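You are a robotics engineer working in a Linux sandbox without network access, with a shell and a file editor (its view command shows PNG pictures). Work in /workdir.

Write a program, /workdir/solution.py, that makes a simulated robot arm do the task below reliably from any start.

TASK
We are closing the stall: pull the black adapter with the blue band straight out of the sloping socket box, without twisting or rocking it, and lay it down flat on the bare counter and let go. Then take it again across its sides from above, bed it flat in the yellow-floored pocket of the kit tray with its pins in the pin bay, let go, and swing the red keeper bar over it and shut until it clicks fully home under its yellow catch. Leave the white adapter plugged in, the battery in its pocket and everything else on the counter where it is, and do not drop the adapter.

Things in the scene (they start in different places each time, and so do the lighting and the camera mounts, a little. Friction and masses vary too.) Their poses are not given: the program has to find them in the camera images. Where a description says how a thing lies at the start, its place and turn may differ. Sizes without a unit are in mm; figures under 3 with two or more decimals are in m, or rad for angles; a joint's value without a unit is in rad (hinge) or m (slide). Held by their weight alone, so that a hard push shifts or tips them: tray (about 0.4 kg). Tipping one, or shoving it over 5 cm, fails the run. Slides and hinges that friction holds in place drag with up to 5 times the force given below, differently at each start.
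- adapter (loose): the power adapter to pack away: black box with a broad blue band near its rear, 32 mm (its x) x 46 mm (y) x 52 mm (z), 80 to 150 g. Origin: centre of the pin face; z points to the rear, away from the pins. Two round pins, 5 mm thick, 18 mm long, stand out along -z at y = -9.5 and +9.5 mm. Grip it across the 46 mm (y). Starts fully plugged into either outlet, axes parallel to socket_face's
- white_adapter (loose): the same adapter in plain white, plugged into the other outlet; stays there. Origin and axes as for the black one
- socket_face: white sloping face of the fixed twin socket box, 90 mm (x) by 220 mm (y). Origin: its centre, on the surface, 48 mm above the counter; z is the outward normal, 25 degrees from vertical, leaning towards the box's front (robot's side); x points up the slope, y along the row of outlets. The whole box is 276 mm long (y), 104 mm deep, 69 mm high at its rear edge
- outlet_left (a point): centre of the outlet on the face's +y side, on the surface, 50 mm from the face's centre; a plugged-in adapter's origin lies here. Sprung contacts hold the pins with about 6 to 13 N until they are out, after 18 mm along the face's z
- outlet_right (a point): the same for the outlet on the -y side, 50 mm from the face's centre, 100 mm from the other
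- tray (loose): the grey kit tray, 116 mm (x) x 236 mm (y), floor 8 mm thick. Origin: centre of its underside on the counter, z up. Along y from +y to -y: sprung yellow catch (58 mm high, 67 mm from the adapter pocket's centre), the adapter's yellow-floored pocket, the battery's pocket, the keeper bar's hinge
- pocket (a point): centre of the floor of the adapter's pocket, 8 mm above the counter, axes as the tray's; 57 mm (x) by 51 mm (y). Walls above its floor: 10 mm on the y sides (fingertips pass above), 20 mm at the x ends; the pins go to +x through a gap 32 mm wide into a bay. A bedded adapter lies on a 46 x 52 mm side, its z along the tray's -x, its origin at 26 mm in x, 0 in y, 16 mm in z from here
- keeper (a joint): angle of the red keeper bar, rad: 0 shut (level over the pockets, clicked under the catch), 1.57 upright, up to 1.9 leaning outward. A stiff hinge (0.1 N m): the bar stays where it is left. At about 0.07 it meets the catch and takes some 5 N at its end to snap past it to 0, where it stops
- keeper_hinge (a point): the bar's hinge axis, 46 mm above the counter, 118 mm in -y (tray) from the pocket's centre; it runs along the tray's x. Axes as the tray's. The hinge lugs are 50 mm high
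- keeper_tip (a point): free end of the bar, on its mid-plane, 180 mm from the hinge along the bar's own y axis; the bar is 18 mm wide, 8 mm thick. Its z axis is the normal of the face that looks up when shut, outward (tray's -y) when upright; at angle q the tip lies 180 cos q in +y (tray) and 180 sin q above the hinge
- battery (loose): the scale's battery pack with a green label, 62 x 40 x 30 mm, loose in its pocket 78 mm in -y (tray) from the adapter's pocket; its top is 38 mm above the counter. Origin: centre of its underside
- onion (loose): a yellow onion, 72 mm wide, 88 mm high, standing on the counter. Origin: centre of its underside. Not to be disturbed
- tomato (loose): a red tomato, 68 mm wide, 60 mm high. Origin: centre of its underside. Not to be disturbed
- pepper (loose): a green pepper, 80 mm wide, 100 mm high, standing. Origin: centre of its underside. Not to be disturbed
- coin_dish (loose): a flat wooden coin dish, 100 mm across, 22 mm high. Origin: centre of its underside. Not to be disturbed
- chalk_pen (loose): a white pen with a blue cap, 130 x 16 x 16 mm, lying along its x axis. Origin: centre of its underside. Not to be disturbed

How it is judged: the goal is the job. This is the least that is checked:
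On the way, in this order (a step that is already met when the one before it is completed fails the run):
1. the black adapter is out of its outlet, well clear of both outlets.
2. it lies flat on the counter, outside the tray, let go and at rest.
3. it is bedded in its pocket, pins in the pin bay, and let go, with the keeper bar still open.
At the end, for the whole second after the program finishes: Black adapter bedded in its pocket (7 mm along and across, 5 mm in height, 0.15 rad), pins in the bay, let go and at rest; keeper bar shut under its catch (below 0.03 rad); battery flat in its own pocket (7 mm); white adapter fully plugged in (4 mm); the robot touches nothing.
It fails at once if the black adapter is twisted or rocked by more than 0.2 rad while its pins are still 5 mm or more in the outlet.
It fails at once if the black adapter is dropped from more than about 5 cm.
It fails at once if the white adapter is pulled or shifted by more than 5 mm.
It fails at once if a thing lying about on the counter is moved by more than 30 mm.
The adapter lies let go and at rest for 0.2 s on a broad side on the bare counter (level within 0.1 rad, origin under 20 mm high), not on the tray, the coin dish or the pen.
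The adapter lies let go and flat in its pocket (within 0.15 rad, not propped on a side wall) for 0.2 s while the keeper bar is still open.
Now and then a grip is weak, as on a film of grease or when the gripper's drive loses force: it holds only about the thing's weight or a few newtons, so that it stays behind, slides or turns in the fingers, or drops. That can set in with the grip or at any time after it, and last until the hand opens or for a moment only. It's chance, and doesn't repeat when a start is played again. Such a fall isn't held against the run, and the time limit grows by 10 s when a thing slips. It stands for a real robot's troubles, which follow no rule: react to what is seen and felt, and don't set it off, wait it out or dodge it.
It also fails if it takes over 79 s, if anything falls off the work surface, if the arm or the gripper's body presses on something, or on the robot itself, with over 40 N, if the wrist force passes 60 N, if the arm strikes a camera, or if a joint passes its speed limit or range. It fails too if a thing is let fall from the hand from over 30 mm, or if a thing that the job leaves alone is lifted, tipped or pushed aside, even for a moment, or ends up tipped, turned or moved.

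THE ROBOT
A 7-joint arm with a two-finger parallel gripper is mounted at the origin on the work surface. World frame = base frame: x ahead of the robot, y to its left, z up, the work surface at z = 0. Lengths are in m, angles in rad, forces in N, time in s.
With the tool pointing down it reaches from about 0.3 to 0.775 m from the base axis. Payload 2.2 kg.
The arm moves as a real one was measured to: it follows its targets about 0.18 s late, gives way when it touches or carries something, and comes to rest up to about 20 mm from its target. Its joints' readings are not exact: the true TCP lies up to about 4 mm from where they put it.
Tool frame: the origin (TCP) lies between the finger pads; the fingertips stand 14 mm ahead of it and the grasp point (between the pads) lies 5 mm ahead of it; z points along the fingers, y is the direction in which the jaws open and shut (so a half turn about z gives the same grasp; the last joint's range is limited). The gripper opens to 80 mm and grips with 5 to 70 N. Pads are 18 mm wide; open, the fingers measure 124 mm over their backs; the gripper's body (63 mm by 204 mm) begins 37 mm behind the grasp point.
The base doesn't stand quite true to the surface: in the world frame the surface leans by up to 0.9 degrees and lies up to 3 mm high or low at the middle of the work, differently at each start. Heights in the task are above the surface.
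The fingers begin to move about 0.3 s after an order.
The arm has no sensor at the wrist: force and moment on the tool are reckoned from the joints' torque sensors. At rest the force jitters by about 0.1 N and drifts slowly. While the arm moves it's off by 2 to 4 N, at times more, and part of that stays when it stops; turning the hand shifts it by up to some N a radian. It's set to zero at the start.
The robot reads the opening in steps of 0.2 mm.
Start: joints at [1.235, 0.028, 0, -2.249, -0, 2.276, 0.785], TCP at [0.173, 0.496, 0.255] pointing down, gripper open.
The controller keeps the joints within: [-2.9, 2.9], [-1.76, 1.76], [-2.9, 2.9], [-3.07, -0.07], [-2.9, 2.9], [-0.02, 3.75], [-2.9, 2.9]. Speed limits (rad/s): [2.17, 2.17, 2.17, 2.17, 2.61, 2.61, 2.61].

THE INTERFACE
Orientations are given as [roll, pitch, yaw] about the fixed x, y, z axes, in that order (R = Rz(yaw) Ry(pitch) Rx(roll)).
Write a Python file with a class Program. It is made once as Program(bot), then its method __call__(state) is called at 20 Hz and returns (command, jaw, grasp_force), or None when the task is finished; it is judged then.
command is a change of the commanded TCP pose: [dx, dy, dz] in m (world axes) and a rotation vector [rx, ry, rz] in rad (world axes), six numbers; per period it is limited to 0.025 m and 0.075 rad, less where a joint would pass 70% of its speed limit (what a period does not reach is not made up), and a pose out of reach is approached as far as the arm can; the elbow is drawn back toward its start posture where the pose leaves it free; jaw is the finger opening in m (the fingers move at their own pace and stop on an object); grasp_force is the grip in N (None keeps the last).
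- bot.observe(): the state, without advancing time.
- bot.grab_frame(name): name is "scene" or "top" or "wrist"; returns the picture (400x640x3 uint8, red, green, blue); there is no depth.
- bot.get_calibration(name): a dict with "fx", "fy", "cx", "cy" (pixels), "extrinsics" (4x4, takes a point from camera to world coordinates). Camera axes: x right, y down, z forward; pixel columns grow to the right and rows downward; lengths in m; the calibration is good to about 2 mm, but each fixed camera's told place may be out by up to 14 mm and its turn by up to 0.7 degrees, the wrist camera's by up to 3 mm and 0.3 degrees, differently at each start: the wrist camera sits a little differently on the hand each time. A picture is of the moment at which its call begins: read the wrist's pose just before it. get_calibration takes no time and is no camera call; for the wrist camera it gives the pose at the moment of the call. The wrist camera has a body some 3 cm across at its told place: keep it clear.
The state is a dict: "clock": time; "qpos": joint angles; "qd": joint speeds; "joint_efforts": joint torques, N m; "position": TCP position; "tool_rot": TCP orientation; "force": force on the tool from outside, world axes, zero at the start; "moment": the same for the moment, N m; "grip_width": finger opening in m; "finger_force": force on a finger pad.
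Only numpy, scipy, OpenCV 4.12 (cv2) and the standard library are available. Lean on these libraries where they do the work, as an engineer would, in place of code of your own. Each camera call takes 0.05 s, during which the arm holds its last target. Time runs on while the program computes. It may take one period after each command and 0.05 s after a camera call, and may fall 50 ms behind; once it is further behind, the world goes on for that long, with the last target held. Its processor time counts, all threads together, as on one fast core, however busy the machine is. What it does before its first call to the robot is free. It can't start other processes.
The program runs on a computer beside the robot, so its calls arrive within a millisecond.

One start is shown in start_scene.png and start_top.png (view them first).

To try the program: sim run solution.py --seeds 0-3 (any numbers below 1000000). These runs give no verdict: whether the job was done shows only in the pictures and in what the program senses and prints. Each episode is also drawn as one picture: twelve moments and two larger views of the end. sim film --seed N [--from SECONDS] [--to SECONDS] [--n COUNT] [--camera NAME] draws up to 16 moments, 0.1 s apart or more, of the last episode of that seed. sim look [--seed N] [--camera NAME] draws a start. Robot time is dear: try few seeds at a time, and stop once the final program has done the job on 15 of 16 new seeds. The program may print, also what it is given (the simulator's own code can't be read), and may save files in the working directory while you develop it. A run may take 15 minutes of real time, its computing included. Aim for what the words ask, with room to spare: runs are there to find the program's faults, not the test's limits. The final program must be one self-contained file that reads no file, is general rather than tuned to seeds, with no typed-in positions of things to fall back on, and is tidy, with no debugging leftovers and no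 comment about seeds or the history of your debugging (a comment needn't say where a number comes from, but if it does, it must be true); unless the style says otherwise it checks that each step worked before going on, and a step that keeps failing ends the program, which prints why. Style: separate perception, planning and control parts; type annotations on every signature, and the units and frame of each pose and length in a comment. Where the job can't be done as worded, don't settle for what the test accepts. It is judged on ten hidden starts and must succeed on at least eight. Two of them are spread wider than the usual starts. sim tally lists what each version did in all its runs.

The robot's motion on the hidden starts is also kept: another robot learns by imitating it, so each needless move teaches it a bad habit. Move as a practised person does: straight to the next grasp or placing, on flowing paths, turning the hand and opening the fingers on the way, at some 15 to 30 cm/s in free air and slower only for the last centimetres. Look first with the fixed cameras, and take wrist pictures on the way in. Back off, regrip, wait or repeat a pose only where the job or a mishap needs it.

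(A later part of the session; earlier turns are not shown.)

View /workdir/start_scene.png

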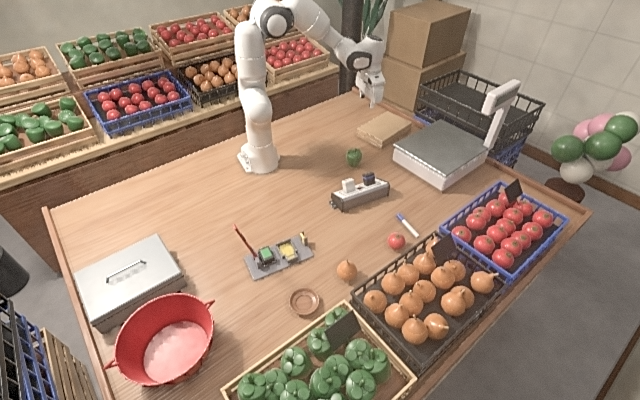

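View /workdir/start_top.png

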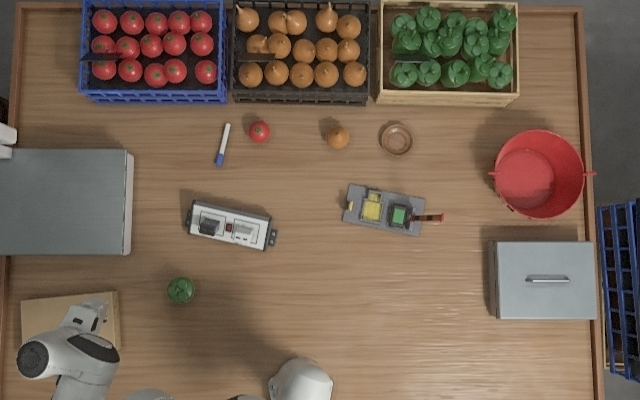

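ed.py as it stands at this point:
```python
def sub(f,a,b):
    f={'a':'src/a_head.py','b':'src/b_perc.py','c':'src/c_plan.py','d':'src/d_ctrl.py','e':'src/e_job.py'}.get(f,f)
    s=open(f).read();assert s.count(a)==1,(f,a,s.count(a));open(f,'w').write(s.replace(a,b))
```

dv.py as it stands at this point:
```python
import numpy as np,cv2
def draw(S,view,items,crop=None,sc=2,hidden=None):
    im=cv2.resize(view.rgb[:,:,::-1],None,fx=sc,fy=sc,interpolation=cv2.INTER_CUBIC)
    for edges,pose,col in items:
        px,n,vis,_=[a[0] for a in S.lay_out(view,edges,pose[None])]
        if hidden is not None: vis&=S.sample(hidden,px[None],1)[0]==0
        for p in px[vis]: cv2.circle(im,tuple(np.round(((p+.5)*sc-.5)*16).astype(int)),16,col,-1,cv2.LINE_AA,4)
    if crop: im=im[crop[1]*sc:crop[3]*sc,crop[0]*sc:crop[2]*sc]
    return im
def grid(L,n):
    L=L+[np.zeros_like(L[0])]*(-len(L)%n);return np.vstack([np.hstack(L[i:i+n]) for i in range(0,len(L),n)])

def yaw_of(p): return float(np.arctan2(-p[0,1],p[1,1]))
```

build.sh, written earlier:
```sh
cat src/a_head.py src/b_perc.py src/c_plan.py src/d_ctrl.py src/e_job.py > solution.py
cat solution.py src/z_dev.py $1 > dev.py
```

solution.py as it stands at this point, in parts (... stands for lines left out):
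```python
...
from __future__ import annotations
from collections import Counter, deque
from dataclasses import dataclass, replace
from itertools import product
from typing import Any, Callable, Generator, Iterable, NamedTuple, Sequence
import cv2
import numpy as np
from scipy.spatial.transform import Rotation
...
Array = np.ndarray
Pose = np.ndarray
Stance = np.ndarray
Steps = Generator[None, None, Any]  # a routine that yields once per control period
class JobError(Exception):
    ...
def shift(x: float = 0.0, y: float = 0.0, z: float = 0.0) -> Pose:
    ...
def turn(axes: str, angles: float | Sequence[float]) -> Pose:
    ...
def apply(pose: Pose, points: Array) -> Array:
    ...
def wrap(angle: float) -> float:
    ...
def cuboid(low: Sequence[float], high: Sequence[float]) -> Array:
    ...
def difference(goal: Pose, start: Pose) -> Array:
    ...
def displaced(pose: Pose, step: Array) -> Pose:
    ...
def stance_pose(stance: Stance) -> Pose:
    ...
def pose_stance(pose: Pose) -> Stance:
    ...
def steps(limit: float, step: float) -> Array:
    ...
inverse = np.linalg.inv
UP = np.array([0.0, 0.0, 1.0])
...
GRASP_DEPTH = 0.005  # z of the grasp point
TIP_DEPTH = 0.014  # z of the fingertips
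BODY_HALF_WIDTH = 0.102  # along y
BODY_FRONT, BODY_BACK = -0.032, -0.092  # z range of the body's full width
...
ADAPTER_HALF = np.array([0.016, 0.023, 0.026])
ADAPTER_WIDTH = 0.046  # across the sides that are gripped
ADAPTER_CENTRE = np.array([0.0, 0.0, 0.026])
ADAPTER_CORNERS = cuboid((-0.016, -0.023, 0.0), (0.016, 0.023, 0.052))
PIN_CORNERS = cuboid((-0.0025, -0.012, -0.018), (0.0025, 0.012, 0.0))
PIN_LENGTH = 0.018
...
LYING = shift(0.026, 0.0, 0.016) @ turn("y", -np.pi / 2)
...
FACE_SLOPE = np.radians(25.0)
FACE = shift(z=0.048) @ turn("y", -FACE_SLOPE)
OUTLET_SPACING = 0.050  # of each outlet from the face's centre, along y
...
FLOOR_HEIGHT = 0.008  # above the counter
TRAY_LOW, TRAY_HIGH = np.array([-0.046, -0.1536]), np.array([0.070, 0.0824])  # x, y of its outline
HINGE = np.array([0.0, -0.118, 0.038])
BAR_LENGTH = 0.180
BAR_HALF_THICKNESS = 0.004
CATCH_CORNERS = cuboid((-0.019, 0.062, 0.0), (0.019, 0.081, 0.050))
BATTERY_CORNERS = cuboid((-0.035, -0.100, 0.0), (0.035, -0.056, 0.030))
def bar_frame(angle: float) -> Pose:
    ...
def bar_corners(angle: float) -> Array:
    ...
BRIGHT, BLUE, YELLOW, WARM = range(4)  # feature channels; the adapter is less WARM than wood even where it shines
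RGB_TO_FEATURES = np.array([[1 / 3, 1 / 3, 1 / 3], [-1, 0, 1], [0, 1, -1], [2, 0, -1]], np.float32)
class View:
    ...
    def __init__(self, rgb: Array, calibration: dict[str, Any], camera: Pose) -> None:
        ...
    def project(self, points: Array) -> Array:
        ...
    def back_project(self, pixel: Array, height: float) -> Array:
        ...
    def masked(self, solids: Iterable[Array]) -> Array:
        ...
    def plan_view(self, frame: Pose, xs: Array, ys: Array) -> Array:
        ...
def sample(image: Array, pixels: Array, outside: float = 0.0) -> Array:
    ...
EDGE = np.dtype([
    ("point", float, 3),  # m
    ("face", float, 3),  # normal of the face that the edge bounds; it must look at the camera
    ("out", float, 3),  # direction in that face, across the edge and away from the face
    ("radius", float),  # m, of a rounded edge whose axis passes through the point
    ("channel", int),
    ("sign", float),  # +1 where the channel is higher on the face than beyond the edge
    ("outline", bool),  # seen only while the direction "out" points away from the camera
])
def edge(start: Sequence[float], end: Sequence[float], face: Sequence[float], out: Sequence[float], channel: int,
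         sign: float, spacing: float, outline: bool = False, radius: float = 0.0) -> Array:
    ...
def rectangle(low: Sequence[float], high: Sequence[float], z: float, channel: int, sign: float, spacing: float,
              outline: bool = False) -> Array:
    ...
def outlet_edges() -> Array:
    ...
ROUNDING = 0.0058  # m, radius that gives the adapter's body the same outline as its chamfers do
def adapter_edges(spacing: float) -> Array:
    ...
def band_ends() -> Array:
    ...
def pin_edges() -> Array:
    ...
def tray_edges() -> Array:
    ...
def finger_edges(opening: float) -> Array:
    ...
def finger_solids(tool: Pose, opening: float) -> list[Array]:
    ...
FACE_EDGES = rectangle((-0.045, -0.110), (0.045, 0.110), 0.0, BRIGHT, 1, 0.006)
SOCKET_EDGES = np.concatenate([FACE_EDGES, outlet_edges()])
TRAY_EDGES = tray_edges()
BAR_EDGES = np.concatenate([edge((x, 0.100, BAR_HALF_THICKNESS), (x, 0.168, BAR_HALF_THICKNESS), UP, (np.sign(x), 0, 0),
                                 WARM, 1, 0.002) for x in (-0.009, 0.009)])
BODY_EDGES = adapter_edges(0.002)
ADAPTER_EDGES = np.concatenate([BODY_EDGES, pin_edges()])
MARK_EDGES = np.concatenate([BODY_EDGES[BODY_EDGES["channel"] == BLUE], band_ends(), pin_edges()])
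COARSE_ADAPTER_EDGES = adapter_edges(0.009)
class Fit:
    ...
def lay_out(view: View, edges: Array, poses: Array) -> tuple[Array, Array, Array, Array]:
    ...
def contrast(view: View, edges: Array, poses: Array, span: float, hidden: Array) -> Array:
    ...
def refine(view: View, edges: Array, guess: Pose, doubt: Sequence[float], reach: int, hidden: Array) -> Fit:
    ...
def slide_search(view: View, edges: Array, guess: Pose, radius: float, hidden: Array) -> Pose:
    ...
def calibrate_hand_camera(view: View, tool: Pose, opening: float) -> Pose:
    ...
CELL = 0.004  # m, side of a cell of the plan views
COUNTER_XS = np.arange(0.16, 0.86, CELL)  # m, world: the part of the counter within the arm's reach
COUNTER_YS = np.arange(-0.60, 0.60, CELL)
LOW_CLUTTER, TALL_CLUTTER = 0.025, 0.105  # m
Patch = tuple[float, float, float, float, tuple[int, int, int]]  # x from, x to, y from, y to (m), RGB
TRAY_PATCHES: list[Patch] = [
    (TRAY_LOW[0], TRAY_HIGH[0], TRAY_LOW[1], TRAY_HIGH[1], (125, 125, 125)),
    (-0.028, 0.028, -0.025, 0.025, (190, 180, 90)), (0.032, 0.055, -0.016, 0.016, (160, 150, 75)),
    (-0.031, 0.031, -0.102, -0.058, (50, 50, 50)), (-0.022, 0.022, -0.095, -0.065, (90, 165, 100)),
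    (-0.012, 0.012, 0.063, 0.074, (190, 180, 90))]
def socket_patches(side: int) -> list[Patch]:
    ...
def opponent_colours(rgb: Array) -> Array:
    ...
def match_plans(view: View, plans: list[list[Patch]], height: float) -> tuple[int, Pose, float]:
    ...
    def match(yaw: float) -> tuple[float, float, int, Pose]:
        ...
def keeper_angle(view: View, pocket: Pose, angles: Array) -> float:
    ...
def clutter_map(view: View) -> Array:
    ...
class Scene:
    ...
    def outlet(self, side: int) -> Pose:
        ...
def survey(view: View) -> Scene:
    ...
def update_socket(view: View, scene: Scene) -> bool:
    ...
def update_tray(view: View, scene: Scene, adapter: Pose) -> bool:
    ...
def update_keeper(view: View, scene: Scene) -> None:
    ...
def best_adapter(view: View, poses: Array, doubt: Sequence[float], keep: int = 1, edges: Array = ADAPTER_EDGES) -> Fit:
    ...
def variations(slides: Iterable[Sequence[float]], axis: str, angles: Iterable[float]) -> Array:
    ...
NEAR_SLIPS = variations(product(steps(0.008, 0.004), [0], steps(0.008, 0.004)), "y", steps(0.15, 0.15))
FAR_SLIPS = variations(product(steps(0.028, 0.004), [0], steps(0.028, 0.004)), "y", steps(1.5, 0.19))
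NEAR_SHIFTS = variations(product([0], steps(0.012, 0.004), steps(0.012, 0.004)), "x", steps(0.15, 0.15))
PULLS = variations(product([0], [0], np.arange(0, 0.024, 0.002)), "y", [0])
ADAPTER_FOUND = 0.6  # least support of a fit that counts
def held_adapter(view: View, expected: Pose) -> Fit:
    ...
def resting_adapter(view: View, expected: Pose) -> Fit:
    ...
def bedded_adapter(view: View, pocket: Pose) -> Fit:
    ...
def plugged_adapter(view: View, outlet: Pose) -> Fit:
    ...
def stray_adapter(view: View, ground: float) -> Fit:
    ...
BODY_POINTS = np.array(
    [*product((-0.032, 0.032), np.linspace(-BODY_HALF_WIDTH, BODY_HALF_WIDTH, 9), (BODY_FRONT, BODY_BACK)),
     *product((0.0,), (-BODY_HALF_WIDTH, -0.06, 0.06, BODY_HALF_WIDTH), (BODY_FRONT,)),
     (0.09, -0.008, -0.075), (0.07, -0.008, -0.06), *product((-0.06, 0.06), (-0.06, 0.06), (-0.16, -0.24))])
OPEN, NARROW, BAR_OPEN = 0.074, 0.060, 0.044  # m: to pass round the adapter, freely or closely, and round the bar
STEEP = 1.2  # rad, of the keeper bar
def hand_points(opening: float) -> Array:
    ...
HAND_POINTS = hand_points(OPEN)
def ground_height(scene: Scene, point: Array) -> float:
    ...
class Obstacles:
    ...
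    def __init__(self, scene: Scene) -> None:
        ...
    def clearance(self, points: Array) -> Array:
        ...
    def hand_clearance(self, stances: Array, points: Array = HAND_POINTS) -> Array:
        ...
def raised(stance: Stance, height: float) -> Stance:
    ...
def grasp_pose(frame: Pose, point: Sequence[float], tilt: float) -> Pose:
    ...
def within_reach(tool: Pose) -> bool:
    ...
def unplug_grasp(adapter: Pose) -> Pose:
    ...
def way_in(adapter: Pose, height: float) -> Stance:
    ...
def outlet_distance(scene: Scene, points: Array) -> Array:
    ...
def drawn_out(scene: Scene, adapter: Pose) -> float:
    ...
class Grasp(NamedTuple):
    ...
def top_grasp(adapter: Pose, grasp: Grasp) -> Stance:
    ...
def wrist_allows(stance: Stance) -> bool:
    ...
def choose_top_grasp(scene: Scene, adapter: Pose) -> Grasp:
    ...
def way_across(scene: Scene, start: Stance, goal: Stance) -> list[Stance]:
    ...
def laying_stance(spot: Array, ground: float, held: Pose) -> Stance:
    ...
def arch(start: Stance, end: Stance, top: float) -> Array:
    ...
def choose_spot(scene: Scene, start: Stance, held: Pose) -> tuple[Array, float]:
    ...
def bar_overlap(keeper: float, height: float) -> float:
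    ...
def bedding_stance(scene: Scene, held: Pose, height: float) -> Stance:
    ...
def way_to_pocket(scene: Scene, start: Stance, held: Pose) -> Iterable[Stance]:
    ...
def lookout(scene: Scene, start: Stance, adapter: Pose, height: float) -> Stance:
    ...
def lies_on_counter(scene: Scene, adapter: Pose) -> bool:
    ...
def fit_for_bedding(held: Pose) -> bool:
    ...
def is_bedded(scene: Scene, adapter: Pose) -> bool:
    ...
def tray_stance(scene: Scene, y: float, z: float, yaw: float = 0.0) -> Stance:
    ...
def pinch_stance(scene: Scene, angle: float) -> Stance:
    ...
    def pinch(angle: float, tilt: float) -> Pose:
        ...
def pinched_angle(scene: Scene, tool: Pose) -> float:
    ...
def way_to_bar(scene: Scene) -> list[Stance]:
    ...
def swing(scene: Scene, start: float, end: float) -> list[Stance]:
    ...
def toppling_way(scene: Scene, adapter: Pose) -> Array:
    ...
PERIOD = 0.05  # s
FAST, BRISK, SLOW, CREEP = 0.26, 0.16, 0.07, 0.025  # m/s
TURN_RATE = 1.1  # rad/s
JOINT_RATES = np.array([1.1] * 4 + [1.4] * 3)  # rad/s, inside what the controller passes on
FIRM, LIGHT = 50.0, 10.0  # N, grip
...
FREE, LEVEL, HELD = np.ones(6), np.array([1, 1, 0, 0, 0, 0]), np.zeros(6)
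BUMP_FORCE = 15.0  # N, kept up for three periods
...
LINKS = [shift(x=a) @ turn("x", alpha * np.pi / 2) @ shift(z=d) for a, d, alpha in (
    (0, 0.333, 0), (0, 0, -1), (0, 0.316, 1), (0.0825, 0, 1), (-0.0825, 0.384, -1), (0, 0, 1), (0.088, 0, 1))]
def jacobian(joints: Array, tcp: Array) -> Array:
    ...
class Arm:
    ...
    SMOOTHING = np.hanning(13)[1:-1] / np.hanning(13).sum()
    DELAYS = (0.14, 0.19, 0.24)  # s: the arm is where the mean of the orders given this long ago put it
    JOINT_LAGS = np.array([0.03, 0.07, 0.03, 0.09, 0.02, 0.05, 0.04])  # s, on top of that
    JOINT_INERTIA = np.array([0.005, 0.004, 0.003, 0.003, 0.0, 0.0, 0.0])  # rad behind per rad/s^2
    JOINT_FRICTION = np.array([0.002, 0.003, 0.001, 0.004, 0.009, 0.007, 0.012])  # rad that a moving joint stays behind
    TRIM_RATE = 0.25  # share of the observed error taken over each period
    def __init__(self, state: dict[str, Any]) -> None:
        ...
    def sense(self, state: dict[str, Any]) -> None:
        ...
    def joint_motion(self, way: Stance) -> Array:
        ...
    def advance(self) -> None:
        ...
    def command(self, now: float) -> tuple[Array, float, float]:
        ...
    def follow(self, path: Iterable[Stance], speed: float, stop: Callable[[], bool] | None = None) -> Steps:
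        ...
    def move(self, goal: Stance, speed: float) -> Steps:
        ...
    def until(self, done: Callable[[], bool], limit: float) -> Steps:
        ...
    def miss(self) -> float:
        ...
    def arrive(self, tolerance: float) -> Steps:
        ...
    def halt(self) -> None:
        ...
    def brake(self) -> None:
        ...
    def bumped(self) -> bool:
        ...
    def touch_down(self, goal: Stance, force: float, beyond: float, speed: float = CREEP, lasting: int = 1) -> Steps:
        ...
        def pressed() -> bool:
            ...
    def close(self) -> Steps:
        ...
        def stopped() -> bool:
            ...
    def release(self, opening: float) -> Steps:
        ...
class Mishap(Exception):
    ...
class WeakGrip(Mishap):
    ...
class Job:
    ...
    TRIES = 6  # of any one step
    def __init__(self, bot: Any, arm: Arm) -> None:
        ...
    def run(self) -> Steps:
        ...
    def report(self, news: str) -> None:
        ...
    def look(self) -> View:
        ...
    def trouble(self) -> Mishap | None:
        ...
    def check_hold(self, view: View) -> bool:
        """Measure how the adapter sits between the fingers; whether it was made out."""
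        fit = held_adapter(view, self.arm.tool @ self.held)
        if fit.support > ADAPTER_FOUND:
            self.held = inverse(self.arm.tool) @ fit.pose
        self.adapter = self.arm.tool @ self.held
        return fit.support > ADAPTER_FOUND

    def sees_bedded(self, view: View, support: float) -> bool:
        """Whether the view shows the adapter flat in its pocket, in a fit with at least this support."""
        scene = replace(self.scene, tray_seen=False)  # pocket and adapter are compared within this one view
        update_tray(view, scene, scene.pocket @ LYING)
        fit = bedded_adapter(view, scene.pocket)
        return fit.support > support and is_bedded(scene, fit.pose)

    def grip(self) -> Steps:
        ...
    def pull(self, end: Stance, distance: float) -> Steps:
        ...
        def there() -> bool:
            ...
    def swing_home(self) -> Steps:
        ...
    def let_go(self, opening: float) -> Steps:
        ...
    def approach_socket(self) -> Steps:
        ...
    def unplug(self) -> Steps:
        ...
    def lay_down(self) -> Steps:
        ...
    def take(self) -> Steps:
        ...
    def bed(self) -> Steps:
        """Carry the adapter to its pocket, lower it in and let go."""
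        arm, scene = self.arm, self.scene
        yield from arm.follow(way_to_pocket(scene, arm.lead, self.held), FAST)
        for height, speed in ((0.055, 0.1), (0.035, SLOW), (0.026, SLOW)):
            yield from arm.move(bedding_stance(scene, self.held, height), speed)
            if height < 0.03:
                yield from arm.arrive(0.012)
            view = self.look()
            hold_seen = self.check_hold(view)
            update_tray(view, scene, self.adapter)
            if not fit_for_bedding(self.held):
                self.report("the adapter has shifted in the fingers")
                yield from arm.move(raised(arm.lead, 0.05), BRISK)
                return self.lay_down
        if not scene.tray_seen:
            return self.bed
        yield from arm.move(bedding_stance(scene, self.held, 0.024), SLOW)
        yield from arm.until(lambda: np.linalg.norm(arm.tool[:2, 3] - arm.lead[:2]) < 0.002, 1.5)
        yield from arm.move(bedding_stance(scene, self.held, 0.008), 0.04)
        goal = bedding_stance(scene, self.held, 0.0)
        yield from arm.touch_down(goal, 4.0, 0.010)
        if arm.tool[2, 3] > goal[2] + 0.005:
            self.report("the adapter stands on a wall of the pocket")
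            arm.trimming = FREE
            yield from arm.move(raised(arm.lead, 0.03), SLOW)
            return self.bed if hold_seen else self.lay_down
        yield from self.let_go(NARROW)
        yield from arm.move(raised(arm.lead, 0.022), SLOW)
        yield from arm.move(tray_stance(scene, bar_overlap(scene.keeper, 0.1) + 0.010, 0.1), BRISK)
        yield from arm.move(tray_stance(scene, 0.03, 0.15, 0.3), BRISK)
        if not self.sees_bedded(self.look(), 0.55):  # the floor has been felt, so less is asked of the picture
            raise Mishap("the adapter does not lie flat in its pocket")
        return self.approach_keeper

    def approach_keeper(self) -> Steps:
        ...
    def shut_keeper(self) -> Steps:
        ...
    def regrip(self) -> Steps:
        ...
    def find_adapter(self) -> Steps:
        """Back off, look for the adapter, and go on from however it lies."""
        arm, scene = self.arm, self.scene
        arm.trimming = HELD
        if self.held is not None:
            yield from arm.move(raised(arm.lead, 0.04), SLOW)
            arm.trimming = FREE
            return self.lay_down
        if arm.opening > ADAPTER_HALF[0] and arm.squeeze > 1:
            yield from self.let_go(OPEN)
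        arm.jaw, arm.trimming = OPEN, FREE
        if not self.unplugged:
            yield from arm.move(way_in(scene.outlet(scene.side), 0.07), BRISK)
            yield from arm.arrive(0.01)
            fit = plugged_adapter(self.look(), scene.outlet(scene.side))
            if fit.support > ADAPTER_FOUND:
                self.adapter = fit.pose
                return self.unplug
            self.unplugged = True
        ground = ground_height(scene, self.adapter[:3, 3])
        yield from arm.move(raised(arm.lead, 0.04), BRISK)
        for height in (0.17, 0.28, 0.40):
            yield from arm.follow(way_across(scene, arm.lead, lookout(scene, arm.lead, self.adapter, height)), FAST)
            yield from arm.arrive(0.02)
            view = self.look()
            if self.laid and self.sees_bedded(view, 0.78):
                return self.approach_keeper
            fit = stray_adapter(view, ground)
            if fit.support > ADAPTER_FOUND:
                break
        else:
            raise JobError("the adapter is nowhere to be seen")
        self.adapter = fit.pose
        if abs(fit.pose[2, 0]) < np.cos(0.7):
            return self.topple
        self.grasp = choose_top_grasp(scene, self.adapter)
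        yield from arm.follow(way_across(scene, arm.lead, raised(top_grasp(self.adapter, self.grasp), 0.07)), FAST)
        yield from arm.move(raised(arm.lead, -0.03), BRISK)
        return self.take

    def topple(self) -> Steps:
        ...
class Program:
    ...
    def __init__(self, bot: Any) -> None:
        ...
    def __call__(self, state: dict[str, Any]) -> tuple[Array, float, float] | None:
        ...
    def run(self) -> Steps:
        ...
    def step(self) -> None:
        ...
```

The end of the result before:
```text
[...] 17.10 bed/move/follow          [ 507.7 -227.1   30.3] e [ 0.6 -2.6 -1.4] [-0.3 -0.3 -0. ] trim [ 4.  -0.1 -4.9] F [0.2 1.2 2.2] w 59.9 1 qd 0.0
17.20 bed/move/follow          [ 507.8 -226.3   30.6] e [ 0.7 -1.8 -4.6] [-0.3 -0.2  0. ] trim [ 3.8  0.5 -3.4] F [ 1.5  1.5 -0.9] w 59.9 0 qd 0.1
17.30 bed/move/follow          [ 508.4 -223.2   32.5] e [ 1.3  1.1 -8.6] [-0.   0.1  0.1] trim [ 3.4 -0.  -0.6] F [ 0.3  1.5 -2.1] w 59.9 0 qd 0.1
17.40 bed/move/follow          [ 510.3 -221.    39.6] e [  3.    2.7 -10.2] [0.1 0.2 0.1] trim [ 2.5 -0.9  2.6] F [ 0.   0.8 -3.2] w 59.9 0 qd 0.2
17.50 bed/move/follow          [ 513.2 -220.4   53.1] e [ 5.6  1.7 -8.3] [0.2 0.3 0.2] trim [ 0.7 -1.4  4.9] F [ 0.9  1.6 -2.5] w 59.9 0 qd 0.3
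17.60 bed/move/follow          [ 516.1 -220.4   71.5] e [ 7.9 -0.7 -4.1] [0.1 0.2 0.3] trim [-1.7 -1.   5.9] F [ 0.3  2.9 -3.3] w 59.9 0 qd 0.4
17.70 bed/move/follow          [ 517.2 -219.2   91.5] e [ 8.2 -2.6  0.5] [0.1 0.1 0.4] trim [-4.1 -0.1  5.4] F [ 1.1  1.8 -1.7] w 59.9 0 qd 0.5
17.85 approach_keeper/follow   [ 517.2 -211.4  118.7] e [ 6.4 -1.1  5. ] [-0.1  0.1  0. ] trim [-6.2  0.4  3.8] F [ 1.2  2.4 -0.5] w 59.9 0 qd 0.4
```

```bash
cd /workdir; python3 - <<'E'
from ed import sub
sub('e',"        yield from arm.touch_down(goal, 4.0, 0.010)\n","        floor_felt = yield from arm.touch_down(goal, 4.0, 0.010)\n")
sub('e',"self.look(), 0.55):  # the floor has been felt, so less is asked of the picture","self.look(), floor_felt):")
sub('e',"self.sees_bedded(view, 0.78)","self.sees_bedded(view, floor_felt=False)")
sub('e','''    def sees_bedded(self, view: View, support: float) -> bool:
        """Whether the view shows the adapter flat in its pocket, in a fit with at least this support."""''','''    def sees_bedded(self, view: View, floor_felt: bool) -> bool:
        """Whether the view shows the adapter flat in its pocket; a poorer fit will do if the floor was felt."""''')
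sub('e',"fit.support > support and","fit.support > (0.55 if floor_felt else 0.77) and")
E
sh build.sh; awk 'length>120' solution.py; grep -n -i -E 'seed|debug|open\(|pickle' solution.py; md5sum solution.py
cat > sheet.py <<'E'
import sys,glob,cv2,numpy as np,os
from dv import grid
ims=[]
for s in sys.argv[1:]:
    f=max(glob.glob(f'pics/film_*_{s}.png'),key=os.path.getmtime);im=cv2.imread(f)[675:].copy();cv2.putText(im,s,(10,60),0,1.2,(255,255,255),2);ims.append(cv2.resize(im,None,fx=.8,fy=.8,interpolation=cv2.INTER_AREA))
cv2.imwrite('m.png',grid(ims,2))
E
sim run solution.py --seeds 100-103 | grep -v -e printed; python3 sheet.py 100 101 102 103
```

View /workdir/m.png

```text
    usable = (room > 0) & (apply(inverse(scene.pocket), centres)[:, 1] > 0.05) & (outlet_distance(scene, centres) > 0.14)
7de51ba3fb3f30fdbfdb6abfd233b1b1  solution.py
seed 100: ran (25.92 s, 0.22 s of it while the program computed)
  peaks (forces smoothed over 0.04 s; joint_speed as a share of its limit): {'wrist_N': 28.5, 'joint_speed': 0.63}
    Done: the adapter is packed and the keeper bar is shut.
seed 101: ran (32.42 s, 0.37 s of it while the program computed)
  peaks (forces smoothed over 0.04 s; joint_speed as a share of its limit): {'wrist_N': 6.67, 'joint_speed': 0.66}
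    16.5 s: the adapter stands on a wall of the pocket
    19.4 s: the adapter stands on a wall of the pocket
    22.2 s: the adapter stands on a wall of the pocket
    25.1 s: the adapter stands on a wall of the pocket
    27.9 s: the adapter stands on a wall of the pocket
    30.7 s: the adapter stands on a wall of the pocket
    Stopped: the step 'bed' keeps failing.
seed 102: ran (28.57 s, 0.22 s of it while the program computed)
  peaks (forces smoothed over 0.04 s; joint_speed as a share of its limit): {'wrist_N': 24.22, 'joint_speed': 0.65}
    23.8 s: the keeper bar is not home
    Done: the adapter is packed and the keeper bar is shut.
seed 103: ran (28.02 s, 0.23 s of it while the program computed)
  peaks (forces smoothed over 0.04 s; joint_speed as a share of its limit): {'wrist_N': 22.64, 'joint_speed': 0.62}
    5.0 s: the adapter slips through the fingers and stays plugged in
    Done: the adapter is packed and the keeper bar is shut.
seed 100 drawn, picture: /workdir/pics/film_47_100.png
seed 101 drawn, picture: /workdir/pics/film_47_101.png
seed 102 drawn, picture: /workdir/pics/film_47_102.png
seed 103 drawn, picture: /workdir/pics/film_47_103.png
4 run
```

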